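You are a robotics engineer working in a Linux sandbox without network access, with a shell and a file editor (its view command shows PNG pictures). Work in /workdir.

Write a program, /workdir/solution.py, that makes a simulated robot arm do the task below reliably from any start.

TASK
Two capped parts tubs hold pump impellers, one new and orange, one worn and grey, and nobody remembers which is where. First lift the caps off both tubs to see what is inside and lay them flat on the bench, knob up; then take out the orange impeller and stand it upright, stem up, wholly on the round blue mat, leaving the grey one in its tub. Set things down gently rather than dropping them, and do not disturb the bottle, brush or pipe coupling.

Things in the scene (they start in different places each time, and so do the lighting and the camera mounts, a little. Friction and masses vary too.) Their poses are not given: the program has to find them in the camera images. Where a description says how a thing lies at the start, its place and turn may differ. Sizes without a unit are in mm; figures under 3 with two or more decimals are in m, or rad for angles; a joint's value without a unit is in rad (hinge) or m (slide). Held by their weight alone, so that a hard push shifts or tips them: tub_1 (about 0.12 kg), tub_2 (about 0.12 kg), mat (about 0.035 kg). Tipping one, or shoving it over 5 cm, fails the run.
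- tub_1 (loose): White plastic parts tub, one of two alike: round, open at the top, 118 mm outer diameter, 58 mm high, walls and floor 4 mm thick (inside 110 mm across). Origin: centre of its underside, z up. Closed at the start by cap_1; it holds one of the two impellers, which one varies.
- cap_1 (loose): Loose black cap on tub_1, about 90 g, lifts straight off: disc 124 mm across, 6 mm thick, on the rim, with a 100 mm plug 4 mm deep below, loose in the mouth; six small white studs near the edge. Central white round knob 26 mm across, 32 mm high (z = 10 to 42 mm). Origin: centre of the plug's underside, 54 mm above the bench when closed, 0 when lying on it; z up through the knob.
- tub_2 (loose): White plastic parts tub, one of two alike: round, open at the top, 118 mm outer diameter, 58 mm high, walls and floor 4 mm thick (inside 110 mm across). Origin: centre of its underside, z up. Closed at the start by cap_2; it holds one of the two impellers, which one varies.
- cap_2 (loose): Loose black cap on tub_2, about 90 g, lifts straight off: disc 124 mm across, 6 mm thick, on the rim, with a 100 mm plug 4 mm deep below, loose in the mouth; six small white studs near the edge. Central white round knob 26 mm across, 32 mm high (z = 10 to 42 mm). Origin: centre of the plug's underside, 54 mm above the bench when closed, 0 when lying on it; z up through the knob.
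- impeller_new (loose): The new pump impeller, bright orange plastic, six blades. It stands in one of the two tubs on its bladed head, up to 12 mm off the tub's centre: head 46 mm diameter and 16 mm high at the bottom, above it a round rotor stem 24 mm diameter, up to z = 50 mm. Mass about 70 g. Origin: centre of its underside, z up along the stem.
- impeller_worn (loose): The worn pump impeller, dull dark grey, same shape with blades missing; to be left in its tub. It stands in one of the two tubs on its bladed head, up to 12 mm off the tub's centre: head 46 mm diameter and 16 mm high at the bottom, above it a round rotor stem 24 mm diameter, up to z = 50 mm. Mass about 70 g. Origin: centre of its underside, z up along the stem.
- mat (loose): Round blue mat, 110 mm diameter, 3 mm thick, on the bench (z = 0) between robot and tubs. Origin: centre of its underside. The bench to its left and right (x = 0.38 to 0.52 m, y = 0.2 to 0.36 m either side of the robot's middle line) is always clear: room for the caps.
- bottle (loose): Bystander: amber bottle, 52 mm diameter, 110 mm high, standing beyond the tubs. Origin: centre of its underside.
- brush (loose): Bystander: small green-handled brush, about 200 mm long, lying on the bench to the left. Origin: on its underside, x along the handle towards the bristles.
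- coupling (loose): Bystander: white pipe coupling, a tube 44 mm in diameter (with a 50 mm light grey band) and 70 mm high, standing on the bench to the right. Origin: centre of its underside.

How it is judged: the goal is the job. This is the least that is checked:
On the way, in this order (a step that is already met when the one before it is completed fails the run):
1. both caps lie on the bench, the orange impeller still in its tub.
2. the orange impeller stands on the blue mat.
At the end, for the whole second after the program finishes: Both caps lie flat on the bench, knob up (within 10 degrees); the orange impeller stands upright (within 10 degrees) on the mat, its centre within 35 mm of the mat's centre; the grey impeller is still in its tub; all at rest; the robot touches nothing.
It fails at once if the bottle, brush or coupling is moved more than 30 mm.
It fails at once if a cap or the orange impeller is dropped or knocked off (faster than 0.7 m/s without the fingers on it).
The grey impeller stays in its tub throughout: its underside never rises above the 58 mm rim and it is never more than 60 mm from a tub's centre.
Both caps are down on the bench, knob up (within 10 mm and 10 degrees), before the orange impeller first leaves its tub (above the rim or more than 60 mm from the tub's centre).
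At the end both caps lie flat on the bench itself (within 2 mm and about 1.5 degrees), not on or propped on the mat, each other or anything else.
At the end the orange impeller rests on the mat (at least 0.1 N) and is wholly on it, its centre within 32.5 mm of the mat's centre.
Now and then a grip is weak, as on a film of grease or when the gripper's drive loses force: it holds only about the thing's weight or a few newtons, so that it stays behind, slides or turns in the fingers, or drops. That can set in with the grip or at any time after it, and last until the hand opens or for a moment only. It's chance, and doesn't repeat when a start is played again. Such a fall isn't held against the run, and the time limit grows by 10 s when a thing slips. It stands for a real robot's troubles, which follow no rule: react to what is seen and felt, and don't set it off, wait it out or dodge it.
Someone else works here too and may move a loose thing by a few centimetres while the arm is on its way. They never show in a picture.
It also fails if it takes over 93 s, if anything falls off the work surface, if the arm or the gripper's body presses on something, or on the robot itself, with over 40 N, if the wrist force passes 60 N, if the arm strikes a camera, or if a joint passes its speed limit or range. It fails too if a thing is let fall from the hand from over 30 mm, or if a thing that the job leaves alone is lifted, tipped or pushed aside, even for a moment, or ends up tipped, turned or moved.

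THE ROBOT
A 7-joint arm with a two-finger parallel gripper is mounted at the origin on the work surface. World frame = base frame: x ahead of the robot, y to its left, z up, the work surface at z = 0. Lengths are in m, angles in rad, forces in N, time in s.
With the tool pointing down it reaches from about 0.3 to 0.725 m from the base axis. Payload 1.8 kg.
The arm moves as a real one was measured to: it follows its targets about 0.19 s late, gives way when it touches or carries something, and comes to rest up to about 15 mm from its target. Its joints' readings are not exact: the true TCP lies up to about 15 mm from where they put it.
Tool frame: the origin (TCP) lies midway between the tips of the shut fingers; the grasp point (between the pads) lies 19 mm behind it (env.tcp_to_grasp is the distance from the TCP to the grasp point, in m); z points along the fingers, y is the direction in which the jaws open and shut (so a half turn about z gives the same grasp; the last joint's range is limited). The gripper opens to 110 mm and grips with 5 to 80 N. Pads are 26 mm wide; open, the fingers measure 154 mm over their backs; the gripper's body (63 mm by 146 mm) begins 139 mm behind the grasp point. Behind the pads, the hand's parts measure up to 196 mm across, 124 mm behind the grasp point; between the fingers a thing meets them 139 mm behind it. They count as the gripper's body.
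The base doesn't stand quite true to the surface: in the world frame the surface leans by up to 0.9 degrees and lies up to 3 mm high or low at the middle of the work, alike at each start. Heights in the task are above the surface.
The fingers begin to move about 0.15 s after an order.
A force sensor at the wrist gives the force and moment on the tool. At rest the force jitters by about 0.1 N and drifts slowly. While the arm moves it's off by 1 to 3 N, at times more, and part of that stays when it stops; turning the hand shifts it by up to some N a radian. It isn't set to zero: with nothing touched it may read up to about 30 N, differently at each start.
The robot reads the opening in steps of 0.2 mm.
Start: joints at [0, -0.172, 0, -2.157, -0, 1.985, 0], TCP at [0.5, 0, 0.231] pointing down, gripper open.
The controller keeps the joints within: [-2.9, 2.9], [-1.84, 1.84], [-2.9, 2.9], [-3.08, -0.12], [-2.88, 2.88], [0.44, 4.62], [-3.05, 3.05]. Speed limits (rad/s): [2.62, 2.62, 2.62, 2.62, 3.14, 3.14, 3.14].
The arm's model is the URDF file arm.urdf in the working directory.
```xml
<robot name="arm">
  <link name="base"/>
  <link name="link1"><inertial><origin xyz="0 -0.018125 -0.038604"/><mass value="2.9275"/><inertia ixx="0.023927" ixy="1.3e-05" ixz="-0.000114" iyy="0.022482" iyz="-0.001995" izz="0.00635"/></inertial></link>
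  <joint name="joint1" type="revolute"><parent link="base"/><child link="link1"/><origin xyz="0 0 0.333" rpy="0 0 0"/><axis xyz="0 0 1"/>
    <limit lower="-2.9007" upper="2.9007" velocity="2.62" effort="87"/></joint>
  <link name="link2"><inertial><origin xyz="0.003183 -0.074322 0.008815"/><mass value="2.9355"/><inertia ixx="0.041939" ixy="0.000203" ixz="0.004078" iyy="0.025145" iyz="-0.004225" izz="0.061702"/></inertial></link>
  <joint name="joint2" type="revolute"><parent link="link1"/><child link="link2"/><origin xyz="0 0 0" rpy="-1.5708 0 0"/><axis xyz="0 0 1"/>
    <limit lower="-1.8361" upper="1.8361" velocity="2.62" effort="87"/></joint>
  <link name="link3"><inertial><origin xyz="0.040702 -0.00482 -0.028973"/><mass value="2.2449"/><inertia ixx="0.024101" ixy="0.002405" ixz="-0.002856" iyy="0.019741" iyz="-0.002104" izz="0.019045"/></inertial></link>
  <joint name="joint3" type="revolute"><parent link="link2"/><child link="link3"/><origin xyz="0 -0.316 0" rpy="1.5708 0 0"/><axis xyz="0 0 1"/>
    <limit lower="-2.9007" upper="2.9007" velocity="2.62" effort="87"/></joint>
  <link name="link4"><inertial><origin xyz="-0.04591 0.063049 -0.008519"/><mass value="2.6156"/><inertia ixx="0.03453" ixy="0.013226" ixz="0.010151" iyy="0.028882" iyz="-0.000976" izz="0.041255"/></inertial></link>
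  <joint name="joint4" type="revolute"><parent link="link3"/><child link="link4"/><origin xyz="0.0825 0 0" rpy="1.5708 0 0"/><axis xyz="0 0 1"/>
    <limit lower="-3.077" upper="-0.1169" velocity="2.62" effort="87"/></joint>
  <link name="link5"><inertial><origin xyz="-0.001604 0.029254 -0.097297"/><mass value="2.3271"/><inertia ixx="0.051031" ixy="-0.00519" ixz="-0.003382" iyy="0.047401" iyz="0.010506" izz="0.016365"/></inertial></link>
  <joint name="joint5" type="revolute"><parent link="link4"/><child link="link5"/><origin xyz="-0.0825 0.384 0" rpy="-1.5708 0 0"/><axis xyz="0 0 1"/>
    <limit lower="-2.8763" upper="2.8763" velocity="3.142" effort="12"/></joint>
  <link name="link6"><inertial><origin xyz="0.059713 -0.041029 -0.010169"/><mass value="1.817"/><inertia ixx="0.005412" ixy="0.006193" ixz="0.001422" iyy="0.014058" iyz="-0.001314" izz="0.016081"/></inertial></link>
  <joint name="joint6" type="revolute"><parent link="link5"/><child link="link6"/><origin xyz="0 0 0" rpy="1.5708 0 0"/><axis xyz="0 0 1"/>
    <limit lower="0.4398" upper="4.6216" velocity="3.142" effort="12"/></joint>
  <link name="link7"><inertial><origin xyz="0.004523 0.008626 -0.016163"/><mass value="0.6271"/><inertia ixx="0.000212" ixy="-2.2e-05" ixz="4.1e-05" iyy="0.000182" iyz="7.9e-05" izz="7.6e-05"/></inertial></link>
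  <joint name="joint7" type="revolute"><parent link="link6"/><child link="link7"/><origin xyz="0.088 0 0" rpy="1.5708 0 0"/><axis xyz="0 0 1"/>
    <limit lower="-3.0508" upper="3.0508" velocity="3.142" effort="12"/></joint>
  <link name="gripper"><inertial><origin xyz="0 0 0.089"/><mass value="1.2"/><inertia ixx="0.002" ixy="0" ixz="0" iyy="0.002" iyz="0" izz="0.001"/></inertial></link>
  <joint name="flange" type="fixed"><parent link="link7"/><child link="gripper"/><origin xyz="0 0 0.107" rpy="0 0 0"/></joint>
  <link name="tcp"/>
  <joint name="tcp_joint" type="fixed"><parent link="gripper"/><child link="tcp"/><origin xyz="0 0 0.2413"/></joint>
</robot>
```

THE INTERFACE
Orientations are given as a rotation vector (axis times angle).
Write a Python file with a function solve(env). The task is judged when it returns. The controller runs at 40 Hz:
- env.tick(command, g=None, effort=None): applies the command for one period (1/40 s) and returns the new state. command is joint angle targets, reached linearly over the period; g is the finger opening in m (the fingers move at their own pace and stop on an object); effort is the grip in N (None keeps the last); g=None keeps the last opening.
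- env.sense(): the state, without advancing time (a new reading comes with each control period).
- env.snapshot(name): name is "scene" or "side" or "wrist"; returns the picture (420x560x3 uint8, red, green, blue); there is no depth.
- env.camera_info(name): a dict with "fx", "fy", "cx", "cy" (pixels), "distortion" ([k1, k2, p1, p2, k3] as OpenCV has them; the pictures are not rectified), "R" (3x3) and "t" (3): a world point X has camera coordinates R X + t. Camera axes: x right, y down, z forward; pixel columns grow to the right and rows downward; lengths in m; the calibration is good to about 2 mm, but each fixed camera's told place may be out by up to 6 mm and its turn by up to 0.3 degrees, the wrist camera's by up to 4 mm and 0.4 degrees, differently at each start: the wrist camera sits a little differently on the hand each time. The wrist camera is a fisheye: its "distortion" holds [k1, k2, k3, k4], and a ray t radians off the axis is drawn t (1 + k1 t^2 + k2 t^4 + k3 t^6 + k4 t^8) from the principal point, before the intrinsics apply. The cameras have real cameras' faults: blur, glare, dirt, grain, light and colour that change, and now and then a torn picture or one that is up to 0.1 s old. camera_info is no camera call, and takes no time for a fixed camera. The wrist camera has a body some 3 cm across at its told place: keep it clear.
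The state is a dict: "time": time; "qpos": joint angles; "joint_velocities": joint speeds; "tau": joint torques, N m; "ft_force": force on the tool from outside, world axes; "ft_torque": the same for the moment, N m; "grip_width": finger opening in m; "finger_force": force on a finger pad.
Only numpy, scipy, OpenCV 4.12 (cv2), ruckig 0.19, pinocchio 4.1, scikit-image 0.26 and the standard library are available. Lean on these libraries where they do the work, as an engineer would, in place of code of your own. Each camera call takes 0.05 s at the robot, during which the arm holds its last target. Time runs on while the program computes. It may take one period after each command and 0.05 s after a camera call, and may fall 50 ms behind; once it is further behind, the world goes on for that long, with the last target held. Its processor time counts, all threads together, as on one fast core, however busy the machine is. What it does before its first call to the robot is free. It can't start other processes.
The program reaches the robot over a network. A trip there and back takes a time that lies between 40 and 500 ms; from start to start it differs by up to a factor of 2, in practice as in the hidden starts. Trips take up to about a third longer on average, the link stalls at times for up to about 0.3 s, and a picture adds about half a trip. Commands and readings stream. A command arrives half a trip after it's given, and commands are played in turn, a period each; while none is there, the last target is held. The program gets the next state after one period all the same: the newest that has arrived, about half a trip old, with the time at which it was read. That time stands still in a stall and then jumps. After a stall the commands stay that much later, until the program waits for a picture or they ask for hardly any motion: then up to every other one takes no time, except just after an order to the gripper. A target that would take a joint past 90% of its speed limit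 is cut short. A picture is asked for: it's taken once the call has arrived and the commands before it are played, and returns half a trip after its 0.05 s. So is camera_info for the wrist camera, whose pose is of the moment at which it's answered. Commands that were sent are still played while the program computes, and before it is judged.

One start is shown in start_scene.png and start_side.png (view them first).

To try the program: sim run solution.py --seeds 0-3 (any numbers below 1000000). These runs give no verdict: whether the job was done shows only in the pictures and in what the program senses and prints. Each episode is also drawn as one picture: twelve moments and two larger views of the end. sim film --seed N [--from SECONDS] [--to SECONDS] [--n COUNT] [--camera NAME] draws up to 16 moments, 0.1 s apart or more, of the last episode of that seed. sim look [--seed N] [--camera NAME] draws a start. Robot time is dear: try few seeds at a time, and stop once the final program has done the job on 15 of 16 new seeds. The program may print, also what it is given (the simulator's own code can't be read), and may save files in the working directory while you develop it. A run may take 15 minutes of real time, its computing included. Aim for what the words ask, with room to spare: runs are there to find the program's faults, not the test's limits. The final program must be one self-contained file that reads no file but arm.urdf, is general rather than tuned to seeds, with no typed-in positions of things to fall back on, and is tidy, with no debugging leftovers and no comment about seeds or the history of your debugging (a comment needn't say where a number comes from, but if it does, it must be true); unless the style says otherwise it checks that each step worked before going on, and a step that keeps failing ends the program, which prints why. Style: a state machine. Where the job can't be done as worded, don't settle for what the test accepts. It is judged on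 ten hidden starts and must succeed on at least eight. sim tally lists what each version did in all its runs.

View /workdir/start_scene.png

View /workdir/start_side.png

```bash
cd /workdir; ls -la; sim --help; sim run --help; sim look --help; sim film --help; nproc; python3 -V
```

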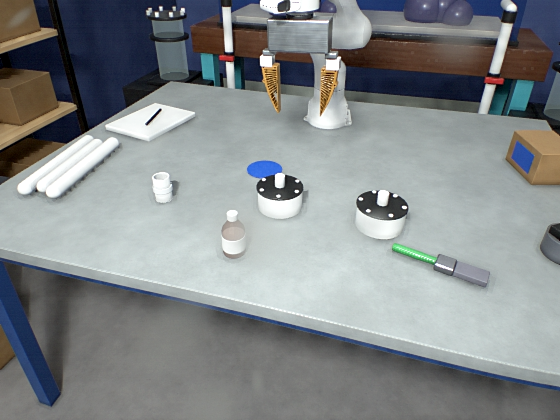

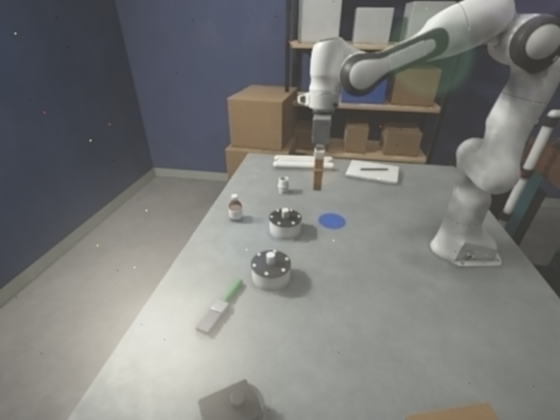

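```text
total 532
drwxr-xr-x  3 agent agent   4096 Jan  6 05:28 .
drwxr-xr-x 23 root  root    4096 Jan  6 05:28 ..
-rw-r--r--  1 agent agent   3548 Jan  1  1970 arm.urdf
drwxr-xr-x  2 agent agent   4096 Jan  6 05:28 pics
-rw-r--r--  1 agent agent 321792 Jan  1  1970 start_scene.png
-rw-r--r--  1 agent agent 204712 Jan  1  1970 start_side.png
usage: sim [-h] {run,look,film,tally} ...

positional arguments:
  {run,look,film,tally}

options:
  -h, --help            show this help message and exit
usage: sim run [-h] [--seeds SEEDS] [--film] program

positional arguments:
  program

options:
  -h, --help     show this help message and exit
  --seeds SEEDS
  --film
usage: sim look [-h] [--seed SEED] [--camera CAMERA]

options:
  -h, --help       show this help message and exit
  --seed SEED
  --camera CAMERA
usage: sim film [-h] [--seed SEED] [--from START] [--to STOP] [--n N]
                [--camera CAMERA]

options:
  -h, --help       show this help message and exit
  --seed SEED
  --from START
  --to STOP
  --n N
  --camera CAMERA
4
Python 3.13.15
```

```bash
cd /workdir; for s in 0 1 2 3; do for c in scene side wrist; do sim look --seed $s --camera $c; done; done; ls pics; sim tally; python3 -c "import cv2,pinocchio,ruckig,skimage,scipy;print(scipy.__version__)"; python3 -c "import matplotlib"
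```

```text
picture: /workdir/pics/look_1.png
picture: /workdir/pics/look_2.png
picture: /workdir/pics/look_3.png
picture: /workdir/pics/look_4.png
picture: /workdir/pics/look_5.png
picture: /workdir/pics/look_6.png
picture: /workdir/pics/look_7.png
picture: /workdir/pics/look_8.png
picture: /workdir/pics/look_9.png
picture: /workdir/pics/look_10.png
picture: /workdir/pics/look_11.png
picture: /workdir/pics/look_12.png
look_1.png
look_10.png
look_11.png
look_12.png
look_2.png
look_3.png
look_4.png
look_5.png
look_6.png
look_7.png
look_8.png
look_9.png
no runs yet
1.16.1
Traceback (most recent call last):
  File "<string>", line 1, in <module>
    import matplotlib
ModuleNotFoundError: No module named 'matplotlib'
```

```bash
cd /workdir; python3 -c "
import cv2,numpy as np
im=[cv2.imread(f'pics/look_{i}.png') for i in range(1,13)]
print(im[0].shape)
cv2.imwrite('m.png',np.vstack([np.hstack(im[i*3:i*3+3]) for i in range(4)]))"
```

View /workdir/m.png

```text
(420, 560, 3)
```

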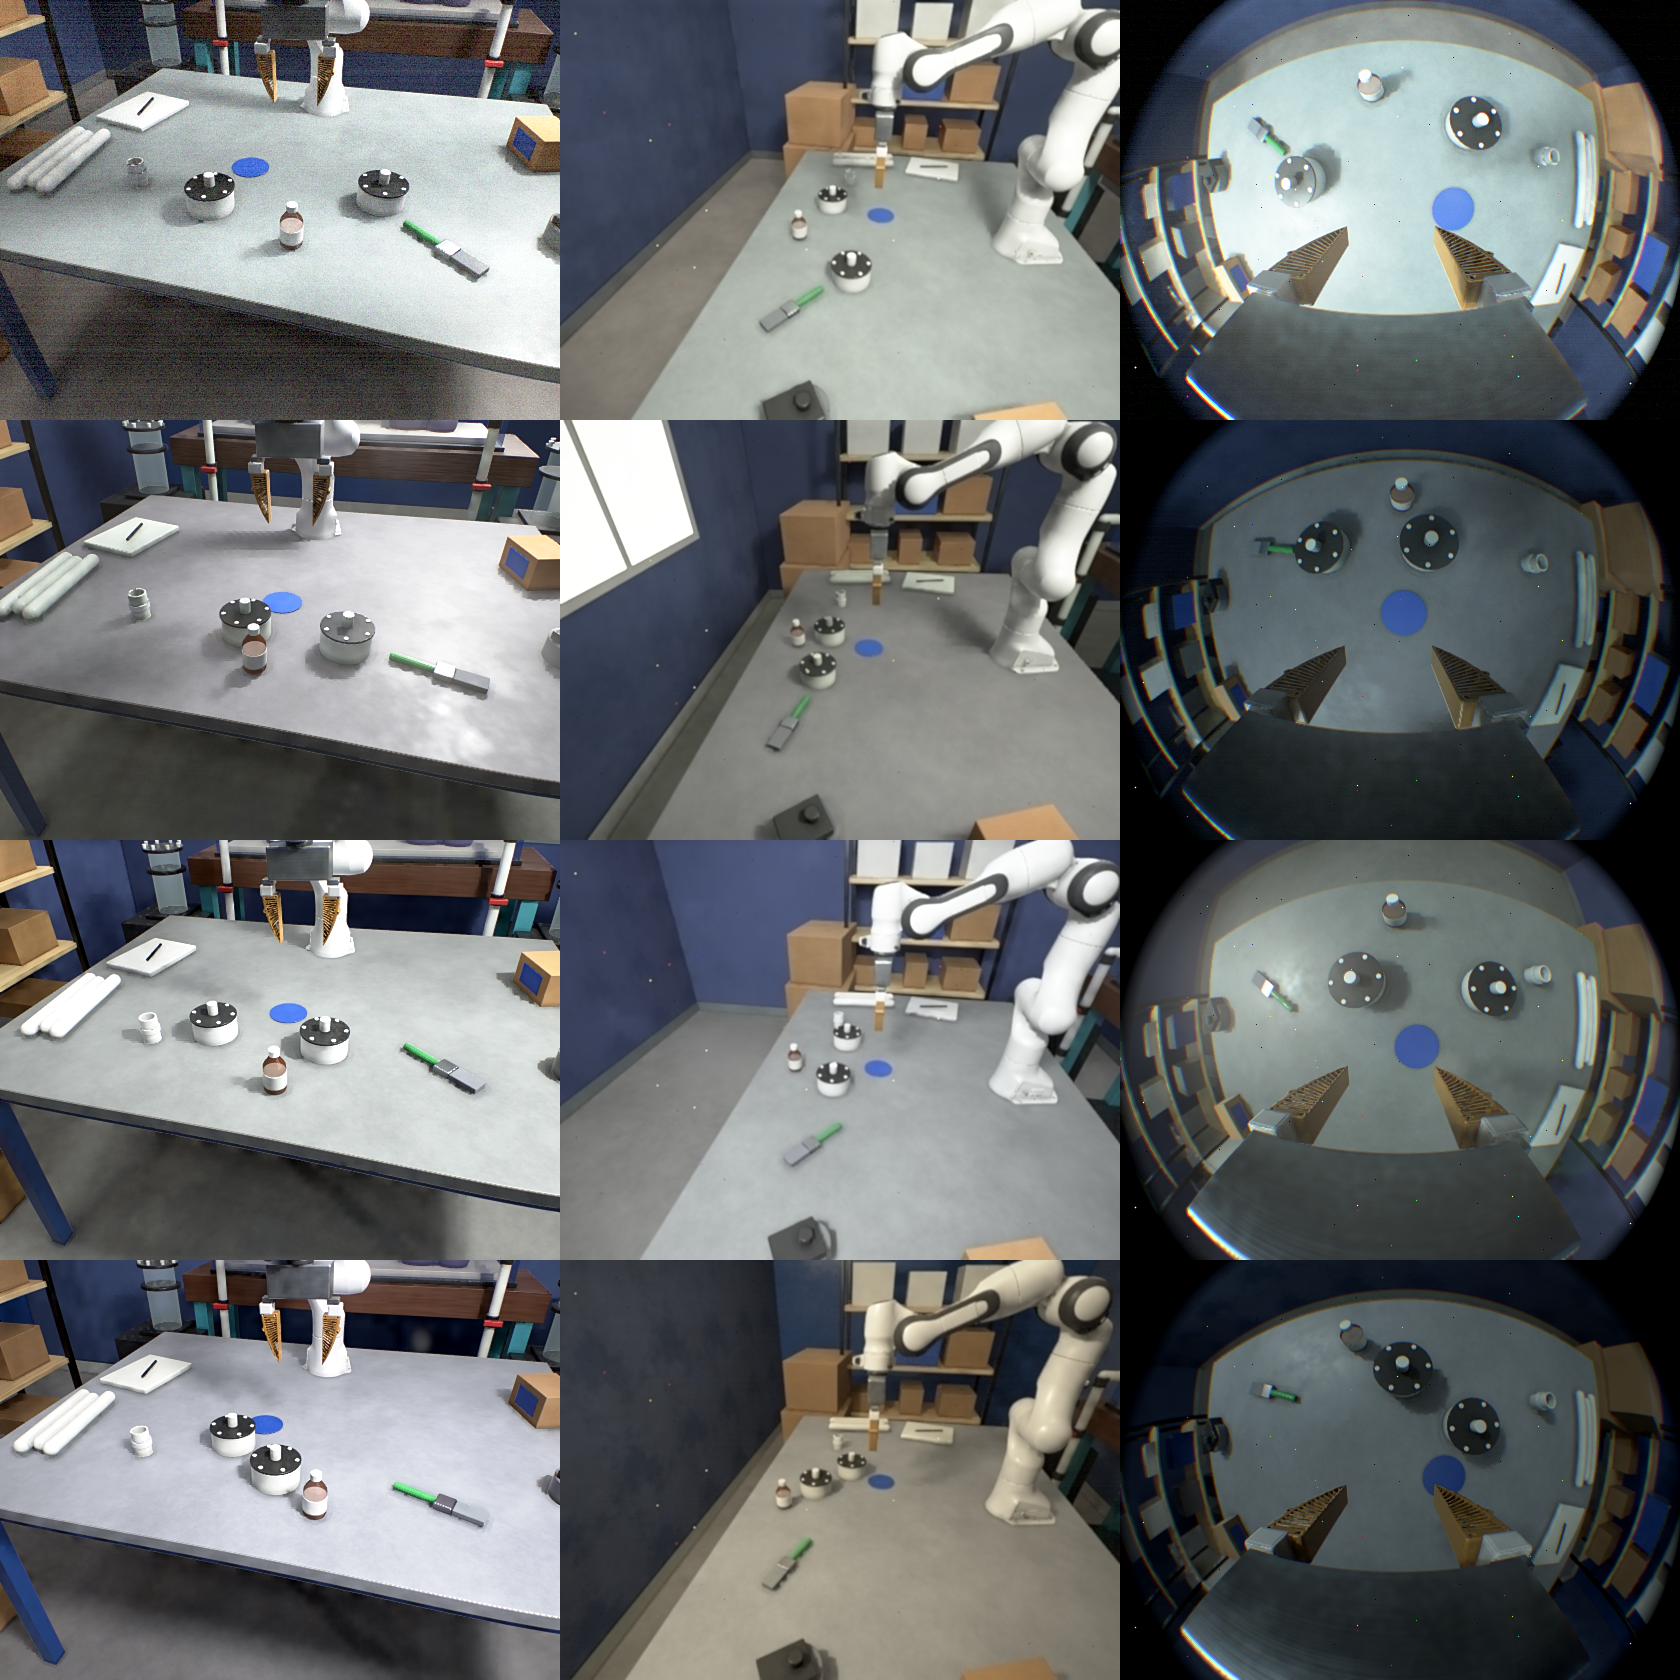

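```bash
cd /workdir; mkdir -p d; cat > probe.py <<'E'
import numpy as np, pinocchio as pin, pickle, time
model=pin.buildModelFromUrdf('arm.urdf'); data=model.createData(); fid=model.getFrameId('tcp')
def fk(q):
    pin.framesForwardKinematics(model,data,np.asarray(q,float)); return data.oMf[fid].copy()
Q0=np.array([0,-0.172,0,-2.157,0,1.985,0])
def ik(p,R,q):
    q=q.copy()
    for _ in range(30):
        M=fk(q); e=np.r_[p-M.translation,pin.log3(R@M.rotation.T)]
        J=pin.computeFrameJacobian(model,data,q,fid,pin.LOCAL_WORLD_ALIGNED)
        Jp=np.linalg.pinv(J); q+=Jp@e+(np.eye(7)-Jp@J)@(Q0-q)*0.0
        if np.abs(e).max()<1e-6:break
    return q
def solve(env):
    log=[];shots=[]
    s=env.sense(); print(s, env.tcp_to_grasp, [a for a in dir(env) if a[0]!='_'])
    R0=fk(Q0).rotation; print(R0)
    st={'q':Q0.copy(),'p':fk(Q0).translation.copy()}
    def tick(g=None):
        s=env.tick(st['q'],g); log.append((st['q'].copy(),s)); return s
    def shot(names):
        for n in names:
            t0=env.sense()['time']; im=env.snapshot(n); t1=env.sense()['time']; ci=env.camera_info(n); s=env.sense()
            shots.append((n,im,ci,s,st['q'].copy())); print(n,t0,t1,s['time'])
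    def move(p,T,g=None):
        p=np.array(p); p0=st['p']
        n=int(T*40)
        for i in range(1,n+1):
            u=i/n; u=u**3*(10-15*u+6*u*u)
            st['q']=ik(p0+(p-p0)*u,R0,st['q']); tick(g)
        st['p']=p
        for i in range(40): s=tick(g)
        print(p, (fk(s['qpos']).translation-p).round(4), np.round(s['ft_force'],2), s['grip_width'])
    shot(['scene','side','wrist'])
    move([0.5,0,0.231],0.1,0.0); shot(['wrist','scene','side'])
    move([0.55,0.12,0.16],1.2,0.06); shot(['wrist','scene','side'])
    move([0.55,-0.12,0.16],1.5,0.025); shot(['wrist','scene','side'])
    move([0.45,-0.28,0.12],1.5,0.06); shot(['wrist','scene','side'])
    move([0.45,-0.28,0.03],1.0,0.06); shot(['wrist','scene','side'])
    pickle.dump((log,shots),open(f'd/probe_{time.time_ns()}.pkl','wb'))
E
sim run probe.py --seeds 0-1; ls d
```

```text
seed 0: ran (17.26 s)
  peaks (forces smoothed over 0.04 s; joint_speed as a share of its limit): {'wrist_N': 1.34, 'joint_speed': 0.18}
  printed:
    {'time': 0.0, 'qpos': array([-3.98276123e-06, -1.71815529e-01, -5.01147182e-05, -2.15704926e+00,
           -1.58219158e-07,  1.98509609e+00,  7.66305813e-06]), 'joint_velocities': array([-2.15071030e-03, -7.43385030e-04, -1.80646732e-03,  2.46941153e-04,
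            1.01371123e-03,  3.13760496e-03, -7.01745400e-05]), 'tau': array([  0.35036332, -26.89752577,   0.24138789,  25.155377  ,
             0.78857884,   2.64140904,   0.04433569]), 'ft_force': array([  4.4002638 ,   8.57371846, -14.36840392]), 'ft_torque': array([ 0.14489214, -0.1183944 , -0.02754014]), 'finger_force': 0.0, 'grip_width': 0.11050000000000001} 0.0189 ['IKError', 'camera_info', 'sense', 'snapshot', 'tcp_to_grasp', 'tick']
    [[ 1.00000000e+00  1.25736146e-06 -9.16846253e-12]
     [ 1.25736146e-06 -1.00000000e+00  7.23800975e-06]
     [-6.81121826e-14 -7.23800975e-06 -1.00000000e+00]]
    scene 0.0 0.1833 0.1833
    side 0.1833 0.4417 0.4417
    wrist 0.4417 0.7167 0.8583
    [0.5   0.    0.231] [-0.0001 -0.      0.    ] [  4.45   8.61 -14.34] 0.00051
    wrist 1.9333 2.2417 2.3833
    scene 2.3833 2.6583 2.6583
    side 2.6583 2.8833 2.8833
    [0.55 0.12 0.16] [-0.0074 -0.0016 -0.002 ] [  4.12   8.53 -14.32] 0.06001000000000001
    wrist 5.1083 5.3833 5.5417
    scene 5.5417 5.8083 5.8083
    side 5.8083 6.0917 6.0917
    [ 0.55 -0.12  0.16] [-0.0078 -0.0007 -0.0019] [  4.4    8.58 -14.37] 0.024990000000000002
    wrist 8.575 8.8833 9.025
    scene 9.025 9.275 9.275
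    side 9.275 9.5833 9.5833
    [ 0.45 -0.28  0.12] [-0.0013 -0.0028 -0.0033] [  4.42   8.67 -14.37] 0.06001000000000001
    wrist 12.0833 12.3417 12.4917
    scene 12.4917 12.7583 12.7583
    side 12.7583 12.975 12.975
    [ 0.45 -0.28  0.03] [-0.006  -0.0012 -0.0013] [  4.31   8.58 -14.4 ] 0.06001000000000001
    wrist 14.9833 15.275 15.4
    scene 15.4 15.65 15.65
    side 15.65 15.875 15.875
seed 1: ran (20.96 s)
  peaks (forces smoothed over 0.04 s; joint_speed as a share of its limit): {'wrist_N': 1.27, 'joint_speed': 0.18}
  printed:
    {'time': 0.0, 'qpos': array([ 1.00338360e-06, -1.71810960e-01, -5.70683402e-05, -2.15705422e+00,
            1.25030548e-06,  1.98510928e+00, -2.19242125e-06]), 'joint_velocities': array([-1.85684636e-03,  2.92416211e-06,  2.02755853e-03,  1.98542581e-03,
            1.26596602e-03,  1.61222168e-03,  5.05558483e-04]), 'tau': array([  0.35164032, -26.88802363,   0.24595591,  25.16668822,
             0.79704322,   2.64505853,   0.04418692]), 'ft_force': array([ 1.30893021, -8.09057624, -3.70284785]), 'ft_torque': array([-0.02436476,  0.04646731, -0.12096381]), 'finger_force': 0.0, 'grip_width': 0.11050000000000001} 0.0189 ['IKError', 'camera_info', 'sense', 'snapshot', 'tcp_to_grasp', 'tick']
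    [[ 1.00000000e+00  1.25736146e-06 -9.16846253e-12]
     [ 1.25736146e-06 -1.00000000e+00  7.23800975e-06]
     [-6.81121826e-14 -7.23800975e-06 -1.00000000e+00]]
    scene 0.0 0.3 0.3
    side 0.3 0.6583 0.6583
    wrist 0.6583 1.0417 1.3417
    [0.5   0.    0.231] [-0.0001 -0.      0.    ] [ 1.17 -7.91 -3.67] 0.00051
    wrist 2.4417 2.875 3.1167
    scene 3.1167 3.55 3.55
    side 3.55 3.975 3.975
    [0.55 0.12 0.16] [-0.0074 -0.0016 -0.002 ] [ 1.43 -8.19 -3.78] 0.06001000000000001
    wrist 6.1583 6.55 6.825
    scene 6.825 7.3083 7.3083
    side 7.3083 7.725 7.725
    [ 0.55 -0.12  0.16] [-0.0078 -0.0007 -0.0019] [ 1.3  -8.12 -3.67] 0.024990000000000002
    wrist 10.25 10.6667 10.9417
    scene 10.9417 11.3667 11.3667
    side 11.3667 11.7833 11.7833
    [ 0.45 -0.28  0.12] [-0.0014 -0.0029 -0.0033] [ 1.45 -7.9  -3.69] 0.06001000000000001
    wrist 14.3 14.7083 15.0167
    scene 15.0167 15.4417 15.4417
    side 15.4417 15.8583 15.8583
    [ 0.45 -0.28  0.03] [-0.0061 -0.0011 -0.0015] [ 1.38 -7.94 -3.79] 0.06001000000000001
    wrist 17.9 18.325 18.6167
    scene 18.6167 19.0667 19.0667
    side 19.0667 19.5083 19.5083
seed 0 drawn, picture: /workdir/pics/film_2_0.png
seed 1 drawn, picture: /workdir/pics/film_2_1.png
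2 run
probe_1799213424923028957.pkl
probe_1799213427049134768.pkl
```

```bash
cd /workdir; cat > a1.py <<'E'
import pickle,glob,cv2,numpy as np
from probe import fk
np.set_printoptions(precision=4,suppress=True,linewidth=160)
rows=[]
for f in sorted(glob.glob('d/probe*')):
    log,shots=pickle.load(open(f,'rb'))
    w=[]
    for i,(n,im,ci,s,q) in enumerate(shots):
        R=np.array(ci['R']);t=np.array(ci['t']);C=-R.T@t
        if i<3: print(n,{k:ci[k] for k in ci if k not in 'Rt'},C,R,sep='\n')
        if n=='wrist':
            M=fk(s['qpos']); print('in tool',M.rotation.T@(C-M.translation),(M.rotation.T@R.T).ravel()); w.append(im[...,::-1])
    rows+= [np.hstack(w[:3]),np.hstack(w[3:])]
    for q,s in log[44:135:3]: print(round(s['time'],3),fk(q).translation,fk(s['qpos']).translation,s['ft_force'],s['grip_width'])
cv2.imwrite('m.png',np.vstack(rows))
E
python3 a1.py
```

View /workdir/m.png

```text
scene
{'fx': 419.3, 'fy': 419.3, 'cx': 281.16249999999997, 'cy': 184.29999999999998, 'distortion': array([ 0.16, -0.22,  0.  ,  0.  ,  0.  ])}
[1.4762 0.2354 0.6446]
[[-0.2586  0.966  -0.0042]
 [ 0.5289  0.138  -0.8374]
 [-0.8083 -0.2188 -0.5466]]
side
{'fx': 305.9816666666667, 'fy': 305.795, 'cx': 280.67833333333334, 'cy': 213.79333333333335, 'distortion': array([0., 0., 0., 0., 0.])}
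[0.4996 0.9463 0.6753]
[[-0.9894 -0.1434  0.0225]
 [-0.0956  0.5272 -0.8444]
 [ 0.1092 -0.8376 -0.5353]]
wrist
{'fx': 187.17125, 'fy': 187.48625, 'cx': 279.07124999999996, 'cy': 213.595, 'distortion': array([-0.0185, -0.0069,  0.0015, -0.0001])}
[ 0.5812 -0.0121  0.4524]
[[ 0.0008 -1.      0.0009]
 [-0.9696 -0.0005  0.2448]
 [-0.2448 -0.0011 -0.9696]]
in tool [ 0.0812  0.0121 -0.2213] [ 0.0008 -0.9696 -0.2447  1.      0.0006  0.0011 -0.0009 -0.2447  0.9696]
in tool [ 0.0812  0.0121 -0.2213] [ 0.0008 -0.9696 -0.2447  1.      0.0006  0.0011 -0.0009 -0.2447  0.9696]
in tool [ 0.0812  0.0121 -0.2213] [ 0.0008 -0.9696 -0.2447  1.      0.0006  0.0011 -0.0009 -0.2447  0.9696]
in tool [ 0.0812  0.0121 -0.2213] [ 0.0008 -0.9696 -0.2447  1.      0.0006  0.0011 -0.0009 -0.2447  0.9696]
in tool [ 0.0812  0.0121 -0.2213] [ 0.0008 -0.9696 -0.2447  1.      0.0006  0.0011 -0.0009 -0.2447  0.9696]
in tool [ 0.0812  0.0121 -0.2213] [ 0.0008 -0.9696 -0.2447  1.      0.0006  0.0011 -0.0009 -0.2447  0.9696]
2.908 [0.5   0.    0.231] [ 0.4999 -0.      0.231 ] [  4.4265   8.4259 -14.3461] 0.00051
3.017 [0.5003 0.0006 0.2306] [ 0.4999 -0.      0.231 ] [  4.3564   8.4238 -14.2866] 0.00051
3.092 [0.5012 0.003  0.2293] [ 0.4999 -0.      0.231 ] [  4.4527   8.6925 -14.3873] 0.00051
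3.158 [0.5032 0.0077 0.2264] [ 0.4999 -0.      0.231 ] [  4.3891   8.5844 -14.5891] 0.00051
3.233 [0.5063 0.0152 0.222 ] [ 0.4999 -0.      0.231 ] [  4.3954   8.4965 -14.6644] 0.0073100000000000005
3.308 [0.5105 0.0252 0.2161] [ 0.4999 -0.      0.231 ] [  4.5167   8.505  -14.4256] 0.032810000000000006
3.367 [0.5155 0.0372 0.209 ] [0.4999 0.0001 0.2307] [  4.2685   7.9789 -14.1138] 0.051340000000000004
3.458 [0.5211 0.0507 0.201 ] [0.4996 0.0013 0.2293] [  4.2492   8.028  -13.7727] 0.058820000000000004
3.533 [0.527  0.0647 0.1927] [0.4999 0.0047 0.227 ] [  4.4327   7.668  -14.5952] 0.05967
3.617 [0.5327 0.0784 0.1846] [0.5023 0.0121 0.2226] [  3.6696   7.3613 -14.4832] 0.06001000000000001
3.683 [0.5379 0.091  0.1772] [0.5052 0.0209 0.2175] [  4.2024   7.4842 -13.5227] 0.06001000000000001
3.733 [0.5424 0.1017 0.1708] [0.5078 0.0289 0.2126] [  4.1904   7.8086 -13.6177] 0.06001000000000001
3.842 [0.5459 0.1101 0.1659] [0.5135 0.0491 0.2   ] [  4.9128   8.7253 -13.9829] 0.06001000000000001
3.917 [0.5482 0.1157 0.1625] [0.5178 0.0639 0.1908] [  4.6269   8.8569 -15.4835] 0.06001000000000001
3.975 [0.5495 0.1188 0.1607] [0.5213 0.0752 0.184 ] [  3.9759   8.8223 -14.6836] 0.06001000000000001
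4.05 [0.55   0.1199 0.16  ] [0.5258 0.0885 0.176 ] [  4.6389   9.1346 -14.4859] 0.06001000000000001
4.108 [0.55 0.12 0.16] [0.529  0.0975 0.1705] [  4.9821   9.1782 -14.3727] 0.06001000000000001
4.217 [0.55 0.12 0.16] [0.5341 0.1099 0.1625] [  4.7865   8.8293 -14.3228] 0.06001000000000001
4.283 [0.55 0.12 0.16] [0.5365 0.1145 0.1592] [  4.5996   9.4321 -14.9628] 0.06001000000000001
4.358 [0.55 0.12 0.16] [0.5385 0.1172 0.157 ] [  4.4547   9.2403 -15.225 ] 0.06001000000000001
4.433 [0.55 0.12 0.16] [0.5399 0.1178 0.1563] [  4.3682   8.4655 -14.7234] 0.06001000000000001
4.517 [0.55 0.12 0.16] [0.5411 0.1181 0.1566] [  4.485    8.446  -14.6882] 0.06001000000000001
4.592 [0.55 0.12 0.16] [0.5418 0.1183 0.1572] [  4.6049   8.7473 -14.6142] 0.06001000000000001
4.65 [0.55 0.12 0.16] [0.5422 0.1183 0.1576] [  4.4392   8.8972 -14.3618] 0.06001000000000001
4.733 [0.55 0.12 0.16] [0.5425 0.1184 0.1579] [  4.4049   8.6389 -14.2628] 0.06001000000000001
4.808 [0.55 0.12 0.16] [0.5426 0.1184 0.158 ] [  4.1901   8.4236 -14.4048] 0.06001000000000001
4.867 [0.55 0.12 0.16] [0.5426 0.1184 0.158 ] [  4.2442   8.3935 -14.3452] 0.06001000000000001
4.958 [0.55 0.12 0.16] [0.5426 0.1184 0.158 ] [  4.2919   8.4849 -14.4237] 0.06001000000000001
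5.025 [0.55 0.12 0.16] [0.5426 0.1184 0.158 ] [  4.1846   8.6402 -14.4801] 0.06001000000000001
5.108 [0.55 0.12 0.16] [0.5426 0.1184 0.158 ] [  4.1233   8.5294 -14.3174] 0.06001000000000001
6.158 [0.55   0.1197 0.16  ] [0.5426 0.1184 0.158 ] [  4.2547   8.6255 -14.3692] 0.06001000000000001
scene
{'fx': 419.3, 'fy': 419.3, 'cx': 281.16249999999997, 'cy': 184.29999999999998, 'distortion': array([ 0.16, -0.22,  0.  ,  0.  ,  0.  ])}
[1.4789 0.2135 0.6065]
[[-0.2267  0.974  -0.0039]
 [ 0.5159  0.1167 -0.8487]
 [-0.8261 -0.1944 -0.5289]]
side
{'fx': 305.9816666666667, 'fy': 305.795, 'cx': 280.67833333333334, 'cy': 213.79333333333335, 'distortion': array([0., 0., 0., 0., 0.])}
[0.4992 0.9609 0.6895]
[[-0.9931 -0.1167 -0.0132]
 [-0.0522  0.5398 -0.8402]
 [ 0.1052 -0.8337 -0.5422]]
wrist
{'fx': 187.17125, 'fy': 187.48625, 'cx': 279.07124999999996, 'cy': 213.595, 'distortion': array([-0.0185, -0.0069,  0.0015, -0.0001])}
[ 0.5812 -0.0121  0.4524]
[[ 0.0008 -1.      0.0009]
 [-0.9696 -0.0005  0.2448]
 [-0.2448 -0.0011 -0.9696]]
in tool [ 0.0812  0.0121 -0.2213] [ 0.0008 -0.9696 -0.2447  1.      0.0006  0.0011 -0.0009 -0.2447  0.9696]
in tool [ 0.0812  0.0121 -0.2213] [ 0.0008 -0.9696 -0.2447  1.      0.0006  0.0011 -0.0009 -0.2447  0.9696]
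in tool [ 0.0812  0.0121 -0.2213] [ 0.0008 -0.9696 -0.2447  1.      0.0006  0.0011 -0.0009 -0.2447  0.9696]
in tool [ 0.0812  0.0121 -0.2213] [ 0.0008 -0.9696 -0.2447  1.      0.0006  0.0011 -0.0009 -0.2447  0.9696]
in tool [ 0.0812  0.0121 -0.2213] [ 0.0008 -0.9696 -0.2447  1.      0.0006  0.0011 -0.0009 -0.2447  0.9696]
in tool [ 0.0812  0.0121 -0.2213] [ 0.0008 -0.9696 -0.2447  1.      0.0006  0.0011 -0.0009 -0.2447  0.9696]
3.983 [0.5   0.    0.231] [ 0.4999 -0.      0.231 ] [ 1.2985 -7.9192 -3.6414] 0.00051
4.058 [0.5003 0.0006 0.2306] [ 0.4999 -0.      0.231 ] [ 1.3474 -7.9341 -3.6768] 0.00051
4.142 [0.5012 0.003  0.2293] [ 0.4999 -0.      0.231 ] [ 1.234  -7.9208 -3.6861] 0.00051
4.192 [0.5032 0.0077 0.2264] [ 0.4999 -0.      0.231 ] [ 1.1676 -8.057  -3.6603] 0.00051
4.267 [0.5063 0.0152 0.222 ] [ 0.4999 -0.      0.231 ] [ 1.195  -8.035  -3.6696] 0.00051
4.367 [0.5105 0.0252 0.2161] [ 0.4999 -0.      0.231 ] [ 1.2502 -8.1046 -3.6629] 0.00051
4.442 [0.5155 0.0372 0.209 ] [ 0.4999 -0.      0.231 ] [ 1.2721 -8.0842 -3.6578] 0.00204
4.517 [0.5211 0.0507 0.201 ] [ 0.4999 -0.      0.231 ] [ 1.3685 -7.9883 -3.5435] 0.02329
4.592 [0.527  0.0647 0.1927] [0.4998 0.0002 0.2305] [ 1.2453 -8.6021 -3.2769] 0.04981000000000001
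4.65 [0.5327 0.0784 0.1846] [0.4996 0.0012 0.2295] [ 1.6676 -9.2649 -2.9874] 0.05695
4.725 [0.5379 0.091  0.1772] [0.4999 0.0045 0.2272] [ 1.2087 -9.3117 -2.7433] 0.05933000000000001
4.817 [0.5424 0.1017 0.1708] [0.5026 0.013  0.2222] [ 0.9172 -9.012  -3.2646] 0.059840000000000004
4.875 [0.5459 0.1101 0.1659] [0.5052 0.0208 0.2175] [ 1.6319 -8.8601 -2.6442] 0.06001000000000001
4.95 [0.5482 0.1157 0.1625] [0.5091 0.0333 0.2099] [ 0.3679 -9.3813 -3.4795] 0.06001000000000001
5.025 [0.5495 0.1188 0.1607] [0.513  0.0475 0.201 ] [ 0.8705 -8.9    -3.4261] 0.06001000000000001
5.1 [0.55   0.1199 0.16  ] [0.5173 0.0623 0.1918] [ 1.1559 -7.3763 -4.0623] 0.06001000000000001
5.192 [0.55 0.12 0.16] [0.5228 0.0798 0.1812] [ 1.516  -7.7486 -2.9566] 0.06001000000000001
5.267 [0.55 0.12 0.16] [0.5272 0.0925 0.1735] [ 1.8057 -7.2275 -4.99  ] 0.06001000000000001
5.333 [0.55 0.12 0.16] [0.5307 0.1019 0.1677] [ 0.8954 -7.5954 -4.2329] 0.06001000000000001
5.408 [0.55 0.12 0.16] [0.5341 0.1099 0.1625] [ 1.1063 -7.5077 -5.1036] 0.06001000000000001
5.483 [0.55 0.12 0.16] [0.5368 0.1149 0.1589] [ 1.5603 -6.9833 -4.1754] 0.06001000000000001
5.567 [0.55 0.12 0.16] [0.5388 0.1174 0.1568] [ 2.3127 -7.1599 -3.7321] 0.06001000000000001
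5.625 [0.55 0.12 0.16] [0.5399 0.1178 0.1563] [ 1.3838 -8.1297 -4.0726] 0.06001000000000001
5.7 [0.55 0.12 0.16] [0.541  0.1181 0.1565] [ 1.3569 -8.0983 -4.0488] 0.06001000000000001
5.775 [0.55 0.12 0.16] [0.5417 0.1182 0.1572] [ 1.2285 -7.5665 -3.6782] 0.06001000000000001
5.858 [0.55 0.12 0.16] [0.5423 0.1183 0.1577] [ 1.3031 -7.9142 -3.6085] 0.06001000000000001
5.925 [0.55 0.12 0.16] [0.5425 0.1184 0.1579] [ 1.1418 -7.7965 -3.8687] 0.06001000000000001
6.017 [0.55 0.12 0.16] [0.5426 0.1184 0.158 ] [ 1.1856 -7.7234 -3.7876] 0.06001000000000001
6.083 [0.55 0.12 0.16] [0.5426 0.1184 0.158 ] [ 1.3725 -8.1855 -3.6562] 0.06001000000000001
6.158 [0.55 0.12 0.16] [0.5426 0.1184 0.158 ] [ 1.4266 -8.1913 -3.7763] 0.06001000000000001
7.783 [0.55   0.1197 0.16  ] [0.5426 0.1184 0.158 ] [ 1.1945 -8.1189 -3.7957] 0.06001000000000001
```

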